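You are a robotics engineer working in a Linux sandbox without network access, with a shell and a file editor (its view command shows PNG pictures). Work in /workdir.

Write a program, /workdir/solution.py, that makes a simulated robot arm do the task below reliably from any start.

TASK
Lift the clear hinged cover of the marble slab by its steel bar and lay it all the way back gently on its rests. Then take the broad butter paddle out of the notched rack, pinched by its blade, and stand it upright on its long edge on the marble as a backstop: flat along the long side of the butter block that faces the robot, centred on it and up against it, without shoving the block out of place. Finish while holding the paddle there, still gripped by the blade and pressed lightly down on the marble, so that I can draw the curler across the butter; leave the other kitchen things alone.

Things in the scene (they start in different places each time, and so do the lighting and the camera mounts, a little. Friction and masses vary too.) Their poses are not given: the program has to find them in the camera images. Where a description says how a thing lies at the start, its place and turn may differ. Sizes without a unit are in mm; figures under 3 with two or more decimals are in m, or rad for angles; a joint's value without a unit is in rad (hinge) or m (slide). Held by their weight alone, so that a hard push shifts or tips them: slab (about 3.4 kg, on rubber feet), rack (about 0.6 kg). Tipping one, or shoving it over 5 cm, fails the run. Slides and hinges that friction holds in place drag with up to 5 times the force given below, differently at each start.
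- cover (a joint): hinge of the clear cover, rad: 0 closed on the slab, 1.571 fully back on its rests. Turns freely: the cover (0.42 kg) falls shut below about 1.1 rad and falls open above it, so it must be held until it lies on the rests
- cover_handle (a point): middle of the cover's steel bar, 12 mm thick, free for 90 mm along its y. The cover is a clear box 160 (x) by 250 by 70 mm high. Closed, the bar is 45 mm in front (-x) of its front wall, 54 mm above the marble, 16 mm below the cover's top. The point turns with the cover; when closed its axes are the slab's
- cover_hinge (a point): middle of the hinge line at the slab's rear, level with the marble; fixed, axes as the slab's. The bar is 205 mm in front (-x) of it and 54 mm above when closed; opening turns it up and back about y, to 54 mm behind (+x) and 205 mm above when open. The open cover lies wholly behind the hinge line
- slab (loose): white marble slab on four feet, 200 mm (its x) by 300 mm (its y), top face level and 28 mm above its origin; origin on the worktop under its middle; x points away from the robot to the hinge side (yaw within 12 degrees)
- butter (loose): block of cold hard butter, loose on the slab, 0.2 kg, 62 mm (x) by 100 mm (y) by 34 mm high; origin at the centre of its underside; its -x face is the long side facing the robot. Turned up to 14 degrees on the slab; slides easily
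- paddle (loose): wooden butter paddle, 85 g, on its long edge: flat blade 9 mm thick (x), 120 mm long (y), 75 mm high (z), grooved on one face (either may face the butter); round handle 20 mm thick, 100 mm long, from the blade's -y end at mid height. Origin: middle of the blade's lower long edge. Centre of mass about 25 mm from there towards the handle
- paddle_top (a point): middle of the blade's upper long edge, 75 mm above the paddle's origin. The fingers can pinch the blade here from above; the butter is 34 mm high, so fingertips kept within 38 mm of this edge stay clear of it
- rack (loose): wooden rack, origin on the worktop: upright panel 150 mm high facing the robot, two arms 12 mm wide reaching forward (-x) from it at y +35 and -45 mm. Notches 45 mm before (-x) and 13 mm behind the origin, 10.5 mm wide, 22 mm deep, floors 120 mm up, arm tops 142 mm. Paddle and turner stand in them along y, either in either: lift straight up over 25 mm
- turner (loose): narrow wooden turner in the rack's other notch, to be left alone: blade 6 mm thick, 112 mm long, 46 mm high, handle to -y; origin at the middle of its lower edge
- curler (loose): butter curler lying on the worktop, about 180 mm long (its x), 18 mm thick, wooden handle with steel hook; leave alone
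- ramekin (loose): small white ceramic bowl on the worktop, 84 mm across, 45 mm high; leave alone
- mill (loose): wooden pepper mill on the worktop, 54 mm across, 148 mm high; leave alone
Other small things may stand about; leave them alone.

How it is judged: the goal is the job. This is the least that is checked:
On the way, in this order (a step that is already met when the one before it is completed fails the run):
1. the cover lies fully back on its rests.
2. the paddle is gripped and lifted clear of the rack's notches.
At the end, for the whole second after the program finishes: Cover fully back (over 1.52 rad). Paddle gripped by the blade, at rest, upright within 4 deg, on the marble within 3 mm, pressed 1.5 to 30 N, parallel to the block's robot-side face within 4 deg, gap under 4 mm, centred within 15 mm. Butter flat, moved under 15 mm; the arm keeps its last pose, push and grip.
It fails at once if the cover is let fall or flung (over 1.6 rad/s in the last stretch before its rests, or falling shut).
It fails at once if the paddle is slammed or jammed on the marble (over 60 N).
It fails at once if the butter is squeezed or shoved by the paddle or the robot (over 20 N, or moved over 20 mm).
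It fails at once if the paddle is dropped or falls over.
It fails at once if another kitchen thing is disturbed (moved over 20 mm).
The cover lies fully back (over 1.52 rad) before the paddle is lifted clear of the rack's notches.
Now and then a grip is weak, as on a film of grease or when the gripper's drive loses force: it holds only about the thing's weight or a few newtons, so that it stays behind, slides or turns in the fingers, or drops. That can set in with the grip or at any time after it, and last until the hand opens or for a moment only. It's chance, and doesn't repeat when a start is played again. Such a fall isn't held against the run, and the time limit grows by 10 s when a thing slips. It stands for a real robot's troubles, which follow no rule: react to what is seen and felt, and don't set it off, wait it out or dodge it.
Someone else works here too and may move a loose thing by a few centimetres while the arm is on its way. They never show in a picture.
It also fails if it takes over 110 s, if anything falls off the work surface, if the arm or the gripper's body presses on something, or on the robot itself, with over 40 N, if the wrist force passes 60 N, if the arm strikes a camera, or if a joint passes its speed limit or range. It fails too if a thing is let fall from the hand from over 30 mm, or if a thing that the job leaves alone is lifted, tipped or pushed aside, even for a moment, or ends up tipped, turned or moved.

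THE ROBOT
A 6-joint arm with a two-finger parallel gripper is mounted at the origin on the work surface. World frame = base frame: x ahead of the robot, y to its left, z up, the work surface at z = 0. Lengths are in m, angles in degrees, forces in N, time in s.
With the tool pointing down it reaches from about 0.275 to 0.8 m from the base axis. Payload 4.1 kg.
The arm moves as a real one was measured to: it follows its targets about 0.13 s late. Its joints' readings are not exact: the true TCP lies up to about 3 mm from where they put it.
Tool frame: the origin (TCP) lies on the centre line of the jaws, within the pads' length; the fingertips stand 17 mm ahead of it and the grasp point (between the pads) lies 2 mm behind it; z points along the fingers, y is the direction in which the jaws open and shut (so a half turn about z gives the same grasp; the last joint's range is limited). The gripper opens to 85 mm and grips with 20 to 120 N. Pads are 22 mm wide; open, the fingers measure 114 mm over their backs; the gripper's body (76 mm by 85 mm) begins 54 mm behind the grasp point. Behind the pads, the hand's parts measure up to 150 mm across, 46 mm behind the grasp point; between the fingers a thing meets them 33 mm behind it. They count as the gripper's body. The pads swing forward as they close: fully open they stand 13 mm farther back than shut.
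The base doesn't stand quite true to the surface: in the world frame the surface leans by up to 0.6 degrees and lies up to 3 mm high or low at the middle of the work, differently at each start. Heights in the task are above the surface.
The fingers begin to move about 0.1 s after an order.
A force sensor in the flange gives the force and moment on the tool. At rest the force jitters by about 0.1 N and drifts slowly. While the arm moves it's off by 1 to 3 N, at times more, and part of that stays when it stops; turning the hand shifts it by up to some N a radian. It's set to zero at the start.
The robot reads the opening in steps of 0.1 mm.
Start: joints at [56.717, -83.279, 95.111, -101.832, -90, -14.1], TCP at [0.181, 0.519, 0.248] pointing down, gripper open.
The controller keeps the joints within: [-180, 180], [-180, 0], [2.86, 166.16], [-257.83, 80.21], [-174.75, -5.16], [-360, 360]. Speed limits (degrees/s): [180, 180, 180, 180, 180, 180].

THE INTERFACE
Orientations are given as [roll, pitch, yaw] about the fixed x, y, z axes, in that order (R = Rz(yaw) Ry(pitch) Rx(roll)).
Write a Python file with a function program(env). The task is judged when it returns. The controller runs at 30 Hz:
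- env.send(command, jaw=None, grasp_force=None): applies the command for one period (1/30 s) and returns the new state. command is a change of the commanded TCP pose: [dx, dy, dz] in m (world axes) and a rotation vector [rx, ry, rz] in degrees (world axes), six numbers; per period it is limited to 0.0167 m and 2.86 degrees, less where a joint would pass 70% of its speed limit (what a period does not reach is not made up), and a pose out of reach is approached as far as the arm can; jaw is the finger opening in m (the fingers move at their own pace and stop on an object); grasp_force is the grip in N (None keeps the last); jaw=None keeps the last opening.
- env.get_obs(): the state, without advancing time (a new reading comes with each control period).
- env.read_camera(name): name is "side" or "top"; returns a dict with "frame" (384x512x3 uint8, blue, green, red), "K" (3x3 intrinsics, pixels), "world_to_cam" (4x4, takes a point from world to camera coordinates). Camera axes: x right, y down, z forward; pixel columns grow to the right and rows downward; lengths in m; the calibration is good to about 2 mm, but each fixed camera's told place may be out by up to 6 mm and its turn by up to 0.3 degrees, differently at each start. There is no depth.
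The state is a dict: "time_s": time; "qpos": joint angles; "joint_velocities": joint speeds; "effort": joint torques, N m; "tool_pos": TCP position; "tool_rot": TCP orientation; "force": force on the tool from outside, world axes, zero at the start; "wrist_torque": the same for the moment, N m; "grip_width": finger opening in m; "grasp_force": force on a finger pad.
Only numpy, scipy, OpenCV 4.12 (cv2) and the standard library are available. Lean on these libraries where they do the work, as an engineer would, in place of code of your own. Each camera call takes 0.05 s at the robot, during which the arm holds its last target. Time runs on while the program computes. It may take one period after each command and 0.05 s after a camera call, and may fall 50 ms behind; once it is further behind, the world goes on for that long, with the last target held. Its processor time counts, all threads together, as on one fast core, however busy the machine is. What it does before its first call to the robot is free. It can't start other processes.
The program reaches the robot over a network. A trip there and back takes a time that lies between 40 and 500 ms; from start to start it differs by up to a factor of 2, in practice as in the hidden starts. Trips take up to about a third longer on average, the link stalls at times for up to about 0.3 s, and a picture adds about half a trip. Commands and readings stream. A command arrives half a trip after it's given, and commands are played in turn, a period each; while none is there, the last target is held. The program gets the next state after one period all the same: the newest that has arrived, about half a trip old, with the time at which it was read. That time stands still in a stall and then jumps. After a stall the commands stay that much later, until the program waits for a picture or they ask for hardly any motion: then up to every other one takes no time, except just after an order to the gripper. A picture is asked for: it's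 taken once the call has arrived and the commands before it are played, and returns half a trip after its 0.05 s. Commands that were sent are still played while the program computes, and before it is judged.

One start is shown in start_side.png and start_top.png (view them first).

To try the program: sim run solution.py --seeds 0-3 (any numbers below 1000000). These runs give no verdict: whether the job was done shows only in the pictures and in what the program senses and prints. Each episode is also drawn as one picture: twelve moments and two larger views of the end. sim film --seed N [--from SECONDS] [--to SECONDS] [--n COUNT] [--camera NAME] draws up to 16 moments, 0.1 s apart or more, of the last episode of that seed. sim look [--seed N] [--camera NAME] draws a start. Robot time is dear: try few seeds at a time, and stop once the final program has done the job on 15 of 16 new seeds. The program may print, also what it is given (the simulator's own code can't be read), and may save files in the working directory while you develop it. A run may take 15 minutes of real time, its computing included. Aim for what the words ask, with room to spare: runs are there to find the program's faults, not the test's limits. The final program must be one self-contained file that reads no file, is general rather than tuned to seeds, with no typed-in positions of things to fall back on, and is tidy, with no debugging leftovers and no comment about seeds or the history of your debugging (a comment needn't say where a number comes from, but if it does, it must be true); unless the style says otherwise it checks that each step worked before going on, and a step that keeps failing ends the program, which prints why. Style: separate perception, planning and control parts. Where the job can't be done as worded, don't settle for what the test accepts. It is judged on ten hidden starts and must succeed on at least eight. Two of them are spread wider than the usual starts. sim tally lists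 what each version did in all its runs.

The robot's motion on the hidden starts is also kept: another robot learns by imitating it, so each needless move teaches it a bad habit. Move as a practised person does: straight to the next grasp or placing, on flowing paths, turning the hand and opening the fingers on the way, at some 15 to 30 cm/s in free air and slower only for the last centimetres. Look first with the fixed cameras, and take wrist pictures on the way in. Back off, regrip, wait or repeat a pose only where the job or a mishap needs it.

View /workdir/start_side.png

View /workdir/start_top.png

```bash
cd /workdir; ls -la; sim --help; sim run --help; sim look --help; sim film --help; nproc; python3 -V; python3 -c "import numpy,scipy,cv2;print(numpy.__version__,scipy.__version__)"; pip list 2>/dev/null
```

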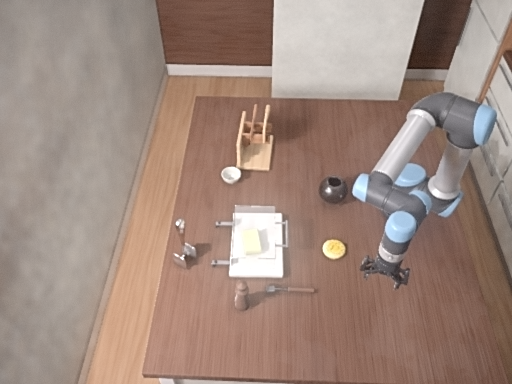

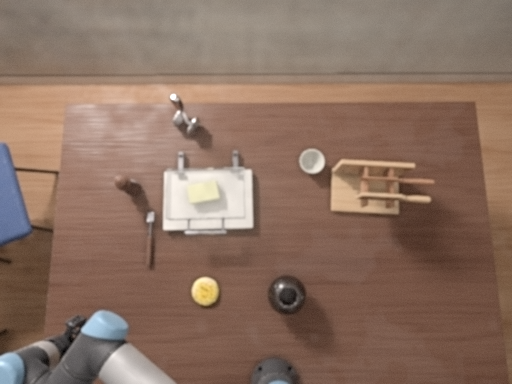

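```text
total 496
drwxr-xr-x  3 agent agent   4096 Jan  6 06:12 .
drwxr-xr-x 23 root  root    4096 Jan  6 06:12 ..
drwxr-xr-x  2 agent agent   4096 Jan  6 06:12 pics
-rw-r--r--  1 agent agent 248283 Jan  1  1970 start_side.png
-rw-r--r--  1 agent agent 243792 Jan  1  1970 start_top.png
usage: sim [-h] {run,look,film,tally} ...

positional arguments:
  {run,look,film,tally}

options:
  -h, --help            show this help message and exit
usage: sim run [-h] [--seeds SEEDS] [--film] program

positional arguments:
  program

options:
  -h, --help     show this help message and exit
  --seeds SEEDS
  --film
usage: sim look [-h] [--seed SEED] [--camera CAMERA]

options:
  -h, --help       show this help message and exit
  --seed SEED
  --camera CAMERA
usage: sim film [-h] [--seed SEED] [--from START] [--to STOP] [--n N]
                [--camera CAMERA]

options:
  -h, --help       show this help message and exit
  --seed SEED
  --from START
  --to STOP
  --n N
  --camera CAMERA
4
Python 3.13.15
2.3.5 1.16.1
```

```bash
cd /workdir; sim look --seed 1; sim look --seed 2 --camera top; ls -la pics; sim tally
python3 -c "
import cv2
for n in ['side','top']:
    im=cv2.imread(f'start_{n}.png'); print(im.shape)
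    c=im[80:330,150:370] if n=='side' else im[80:330,100:450]
    cv2.imwrite(f'/tmp/{n}.png',cv2.resize(c,None,fx=4,fy=4,interpolation=cv2.INTER_CUBIC))
"
```

View /tmp/side.png

View /tmp/top.png

```text
picture: /workdir/pics/look_1.png
picture: /workdir/pics/look_2.png
total 520
drwxr-xr-x 2 agent agent   4096 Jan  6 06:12 .
drwxr-xr-x 3 agent agent   4096 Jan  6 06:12 ..
-rw-r--r-- 1 agent agent 270891 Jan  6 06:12 look_1.png
-rw-r--r-- 1 agent agent 247313 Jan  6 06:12 look_2.png
no runs yet
(384, 512, 3)
(384, 512, 3)
```

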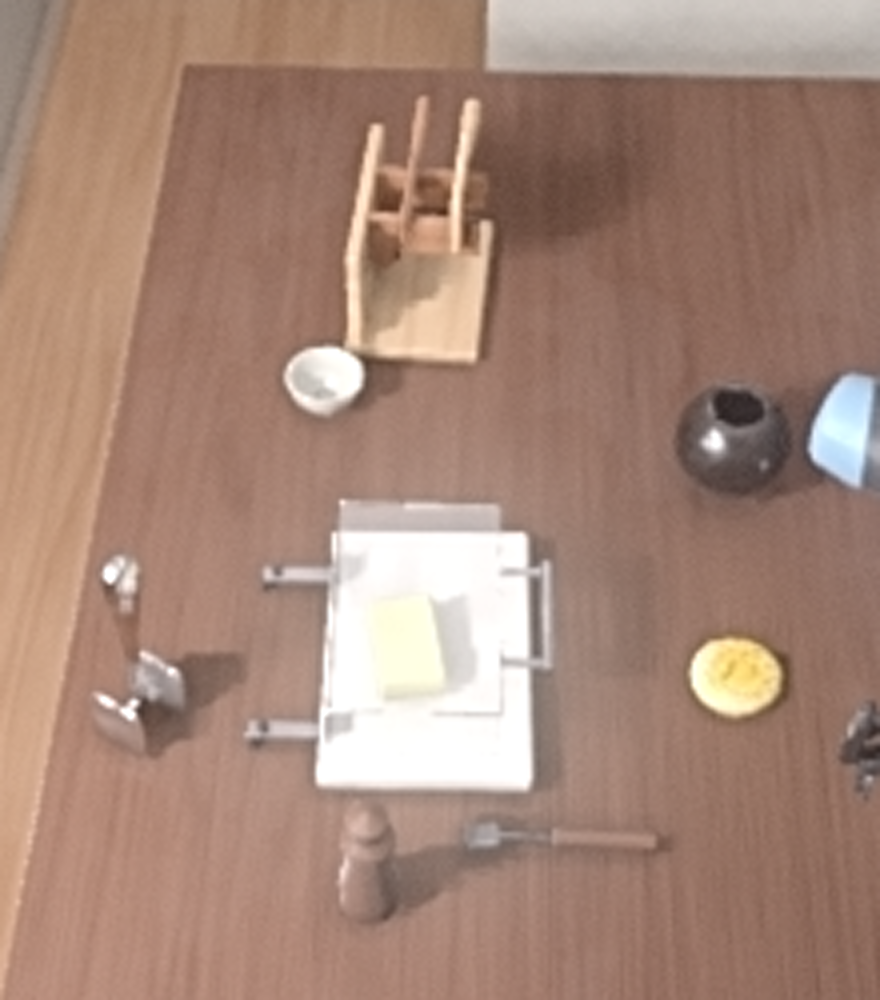

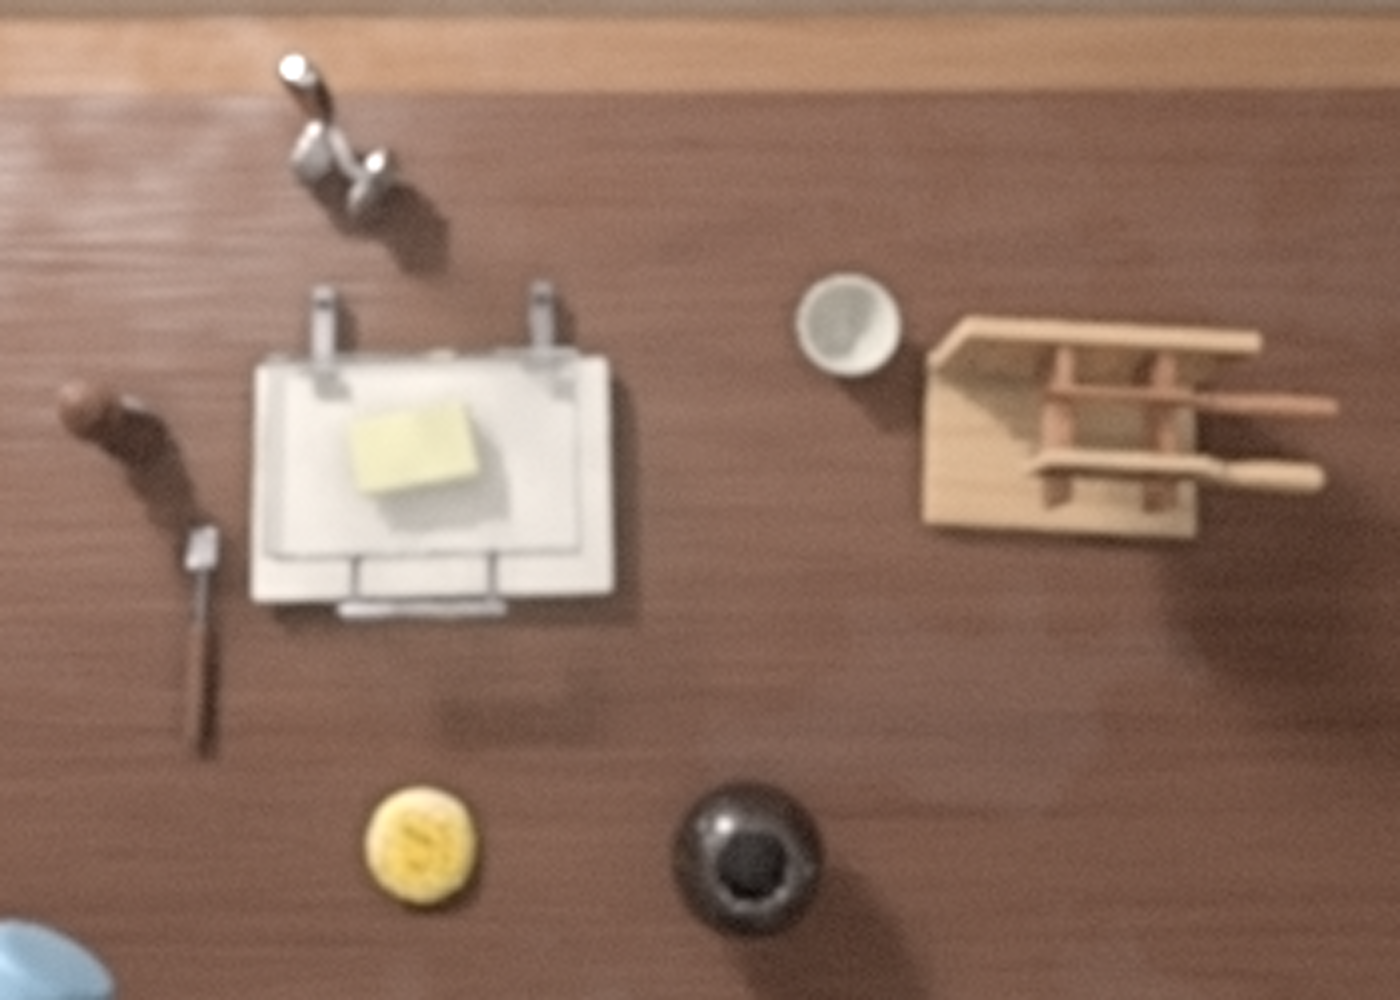

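```bash
cd /workdir; mkdir -p data; cat > cap.py <<'E'
import numpy as np, pickle, os, glob, time
def program(env):
    o=env.get_obs()
    d={'obs':o}
    for n in ['top','side']:
        d[n]=[env.read_camera(n) for _ in range(2)]
    d['obs2']=env.send([0]*6)
    k=len(glob.glob('/workdir/data/cap_*.pkl'))
    fn='/workdir/data/cap_%d_%d.pkl'%(time.time()*1000,os.getpid())
    pickle.dump(d,open(fn,'wb'))
    print(fn,o,d['obs2']['time_s'])
    for n in ['top','side']: print(n,d[n][0].keys(),d[n][0]['K'],d[n][0]['world_to_cam'], np.linalg.inv(d[n][0]['world_to_cam'])[:3,3])
E
time sim run cap.py --seeds 0-1; ls data pics
```

View /workdir/pics/look_1.png

View /workdir/pics/look_2.png

```text
seed 0: ran (3.0 s)
  peaks (forces smoothed over 0.04 s; joint_speed as a share of its limit): {'wrist_N': 0.02, 'joint_speed': 0.0}
  printed:
    /workdir/data/cap_1799215982096_1022.pkl {'time_s': 0.0, 'qpos': array([  56.71663377,  -83.27941552,   95.11145236, -101.83155975,
            -90.00021046,  -14.1009497 ]), 'joint_velocities': array([ 0.07681325, -0.04808267, -0.1756512 , -0.03293718, -0.15985009,
           -0.00984804]), 'effort': array([-1.93154675e-02, -2.81765098e+01, -2.26574548e+01, -2.51117580e+00,
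           -4.67958415e-03,  1.42051359e-03]), 'tool_pos': array([0.18070371, 0.51944544, 0.24830186]), 'tool_rot': array([1.79999912e+02, 5.13988903e-04, 7.08175835e+01]), 'force': array([0., 0., 0.]), 'wrist_torque': array([-4.54392508e-05, -6.39344776e-04,  3.86746304e-04]), 'grasp_force': 0.0, 'grip_width': 0.085396} 1.475
    top dict_keys(['frame', 'K', 'world_to_cam']) [[364.27131125   0.         257.06797555]
     [  0.         364.27131125 189.00076758]
     [  0.           0.           1.        ]] [[-0.00729648 -0.99996613 -0.0038086   0.06251885]
     [-0.98326785  0.00786781 -0.18199569  0.61651702]
     [ 0.18201949  0.00241695 -0.98329195  1.16575377]
     [ 0.          0.          0.          1.        ]] [0.39446763 0.05484853 1.25871785]
    side dict_keys(['frame', 'K', 'world_to_cam']) [[494.51875501   0.         251.67472673]
     [  0.         494.51875501 198.75871511]
     [  0.           0.           1.        ]] [[-0.9986212  -0.05036945  0.01478596  0.60040988]
     [-0.04735821  0.74291435 -0.66770912  0.07147157]
     [ 0.02264744 -0.66748872 -0.74427542  2.07856731]
     [ 0.          0.          0.          1.        ]] [0.55589258 1.36456529 1.58587115]
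seed 1: ran (2.92 s)
  peaks (forces smoothed over 0.04 s; joint_speed as a share of its limit): {'wrist_N': 0.02, 'joint_speed': 0.0}
  printed:
    /workdir/data/cap_1799215980153_1021.pkl {'time_s': 0.0, 'qpos': array([  56.71732132,  -83.27941552,   95.11076481, -101.83224729,
            -90.00021046,  -14.10026216]), 'joint_velocities': array([-0.03195348,  0.03181679, -0.1483141 , -0.02256055,  0.1561858 ,
            0.14414702]), 'effort': array([-2.69118395e-01, -2.78077855e+01, -2.27118226e+01, -2.52637435e+00,
           -6.03778430e-03,  3.32907062e-03]), 'tool_pos': array([0.18070138, 0.51945356, 0.24830886]), 'tool_rot': array([ 1.79999577e+02, -8.19680374e-04,  7.08175835e+01]), 'force': array([0., 0., 0.]), 'wrist_torque': array([0.00741037, 0.00493996, 0.00279231]), 'grasp_force': 0.0, 'grip_width': 0.085396} 1.4083
    top dict_keys(['frame', 'K', 'world_to_cam']) [[364.27131125   0.         257.06797555]
     [  0.         364.27131125 189.00076758]
     [  0.           0.           1.        ]] [[-1.98595738e-02 -9.99795358e-01 -3.85221210e-03  8.57310911e-02]
     [-9.83050570e-01  2.02290365e-02 -1.82215156e-01  6.12296309e-01]
     [ 1.82255794e-01  1.68203949e-04 -9.83251136e-01  1.18674137e+00]
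     [ 0.00000000e+00  0.00000000e+00  0.00000000e+00  1.00000000e+00]] [0.38733033 0.07312777 1.27876472]
    side dict_keys(['frame', 'K', 'world_to_cam']) [[494.51875501   0.         251.67472673]
     [  0.         494.51875501 198.75871511]
     [  0.           0.           1.        ]] [[-0.9998524  -0.01612535 -0.00592937  0.60008876]
     [-0.00798789  0.74184406 -0.67052486  0.04043428]
     [ 0.01521112 -0.67037853 -0.74186337  2.1016362 ]
     [ 0.          0.          0.          1.        ]] [0.56835493 1.38857249 1.58979724]
seed 0 drawn, picture: /workdir/pics/film_2_0.png
seed 1 drawn, picture: /workdir/pics/film_2_1.png
2 run
data:
cap_1799215980153_1021.pkl
cap_1799215982096_1022.pkl

pics:
film_2_0.png
film_2_1.png
look_1.png
look_2.png

real	0m15.914s
user	0m0.044s
sys	0m0.016s
```

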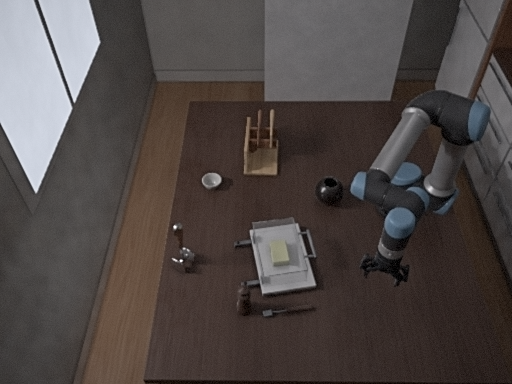

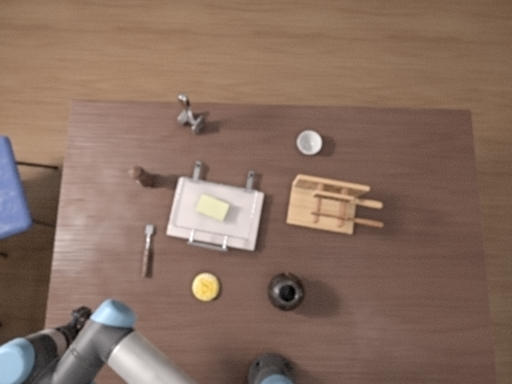

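```bash
cd /workdir; mv data/cap_1799215982096_1022.pkl data/s0.pkl; mv data/cap_1799215980153_1021.pkl data/s1.pkl
cat > cap.py <<'E'
import numpy as np, pickle, os, glob, time
def program(env):
    d={'obs':env.get_obs()}
    for n in ['top','side']:
        d[n]=[env.read_camera(n)]
    fn='/workdir/data/cap_%d_%d.pkl'%(time.time()*1000,os.getpid())
    pickle.dump(d,open(fn,'wb'))
    print(fn, env.send([0]*6)['time_s'])
E
sim run cap.py --seeds 2-19 > /tmp/o.txt; python3 - <<'E'
import re,os
s=None
for l in open('/tmp/o.txt'):
    m=re.match(r'seed (\d+): ran',l)
    if m: s=m.group(1); print(l.strip())
    m=re.search(r'(/workdir/data/cap\S+)',l)
    if m: os.rename(m.group(1),f'/workdir/data/s{s}.pkl')
import pickle,cv2,numpy as np
for n in ['top','side']:
    ims=[]
    for s in range(20):
        f=pickle.load(open(f'/workdir/data/s{s}.pkl','rb'))[n][0]['frame']
        f=f[80:330,90:470] if n=='top' else f[70:340,130:400]
        f=f.copy();cv2.putText(f,str(s),(5,20),0,0.6,(0,255,0),1)
        ims.append(f)
    w=4 if n=='top' else 5
    cv2.imwrite(f'/tmp/{n}.png',np.vstack([np.hstack(ims[i:i+w]) for i in range(0,20,w)]))
E
```

View /tmp/top.png

View /tmp/side.png

```text
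seed 2: ran (2.15 s)
seed 3: ran (2.28 s)
seed 4: ran (2.09 s)
seed 5: ran (2.3 s)
seed 6: ran (2.24 s)
seed 7: ran (1.98 s)
seed 8: ran (2.39 s)
seed 9: ran (2.13 s)
seed 10: ran (2.26 s)
seed 11: ran (2.16 s)
seed 12: ran (1.99 s)
seed 13: ran (2.09 s)
seed 14: ran (2.38 s)
seed 15: ran (2.15 s)
seed 16: ran (2.32 s)
seed 17: ran (2.31 s)
seed 18: ran (2.02 s)
seed 19: ran (2.14 s)
```

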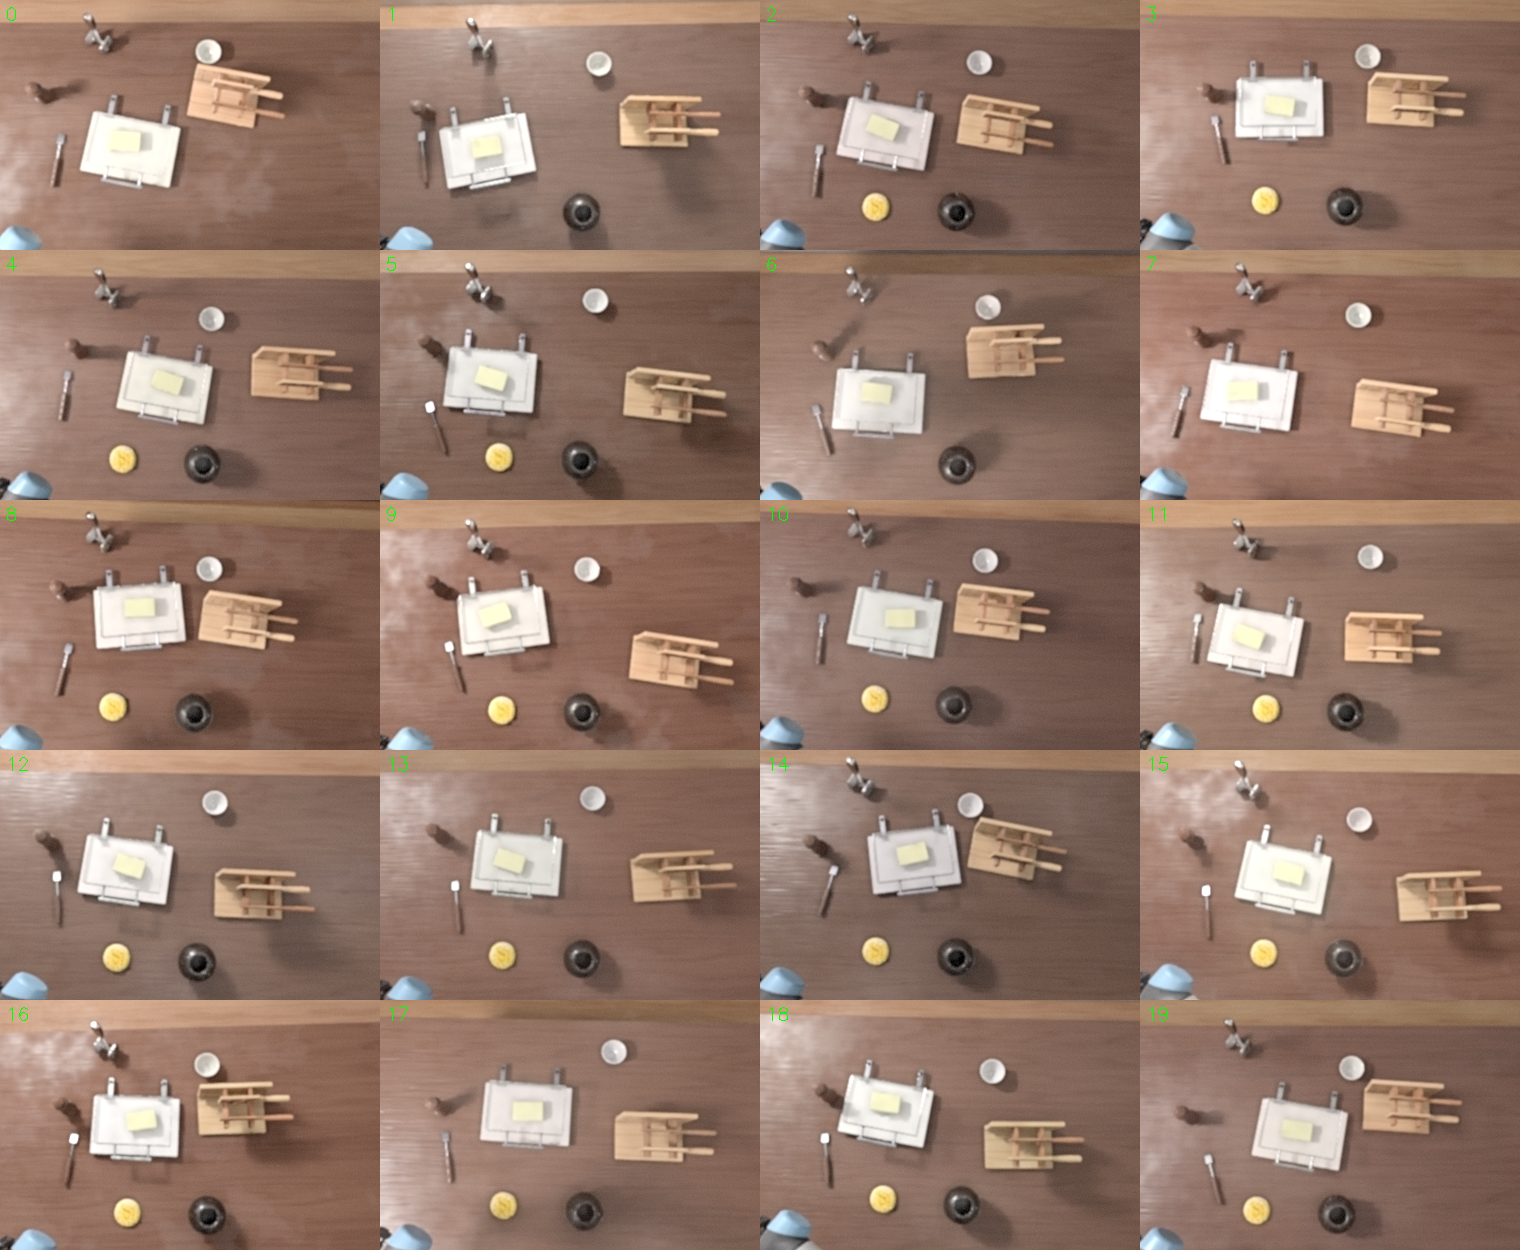

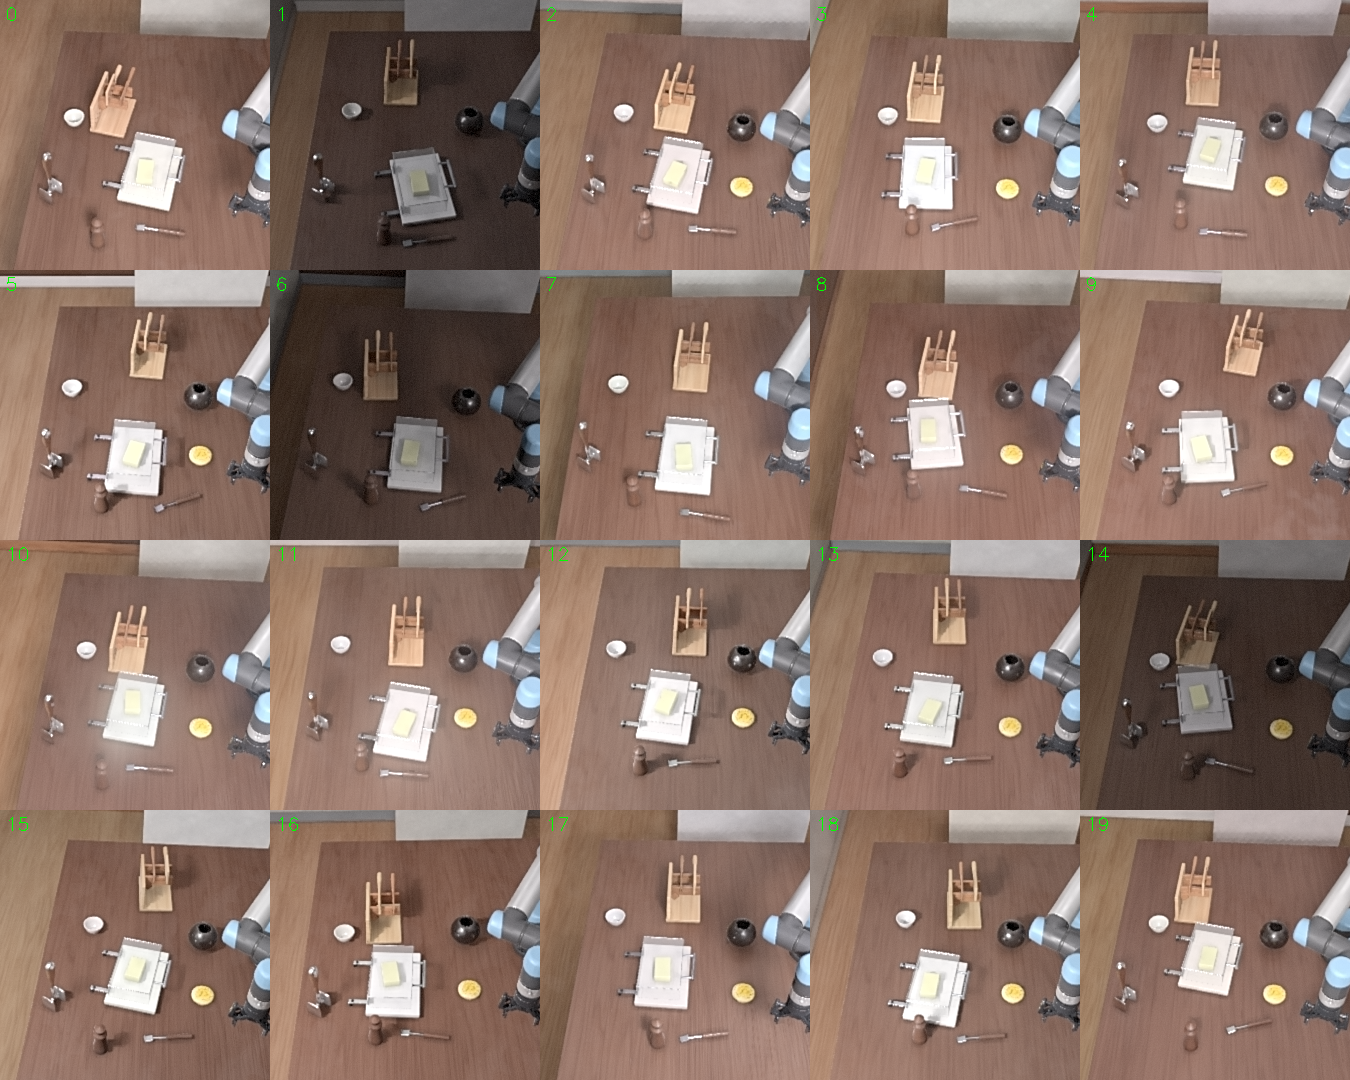

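```bash
cd /workdir; cat > /tmp/a.py <<'E'
import pickle,cv2,numpy as np
def fk(q):
    d=[.1625,0,0,.1333,.0997,.0996];a=[0,-.425,-.3922,0,0,0];al=np.radians([90,0,0,90,-90,0])
    T=np.diag([-1.,-1,1,1]);out=[]
    for i,t in enumerate(np.radians(q)):
        c,s,ca,sa=np.cos(t),np.sin(t),np.cos(al[i]),np.sin(al[i])
        T=T@np.array([[c,-s*ca,s*sa,a[i]*c],[s,c*ca,-c*sa,a[i]*s],[0,sa,ca,d[i]],[0,0,0,1]]);out.append(T)
    return out
o=pickle.load(open('data/s0.pkl','rb'))['obs']
for T in fk(o['qpos']): print(T[:3,3])
print(T,o['tool_pos'])
def crop(s,n,P,w,h,f):
    c=pickle.load(open(f'data/s{s}.pkl','rb'))[n][0]
    p=c['K']@(c['world_to_cam']@np.r_[P,1])[:3];u,v=(p[:2]/p[2]).astype(int)
    return cv2.resize(c['frame'][v-h:v+h,u-w:u+w],None,fx=f,fy=f,interpolation=cv2.INTER_CUBIC)
r1=np.hstack([crop(s,'top',P,65,45,6) for s,P in[(12,(.56,-.27,.1)),(17,(.55,-.32,.1))]])
r2=np.hstack([crop(s,'side',P,43,50,6) for s,P in[(12,(.56,-.25,.1)),(17,(.55,-.3,.1))]]+[crop(12,'side',o['tool_pos']+[0,0,.07],44,50,6)])
cv2.imwrite('/tmp/a.png',np.vstack([r1,r2]))
E
python3 /tmp/a.py
```

View /tmp/a.png

View /workdir/pics/film_2_0.png

```text
[0.     0.     0.1625]
[0.02729452 0.04157823 0.58457968]
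[0.23795304 0.36247817 0.50416168]
[0.12651868 0.43563056 0.50416168]
[0.18123206 0.51897644 0.50416085]
[0.18123191 0.51897555 0.40456085]
[[ 9.44477252e-01 -3.28576812e-01 -1.49890253e-06  1.81231911e-01]
 [-3.28576812e-01 -9.44477251e-01 -8.97670542e-06  5.18975550e-01]
 [ 1.53385790e-06  8.97079868e-06 -1.00000000e+00  4.04560852e-01]
 [ 0.00000000e+00  0.00000000e+00  0.00000000e+00  1.00000000e+00]] [0.18070371 0.51944544 0.24830186]
```

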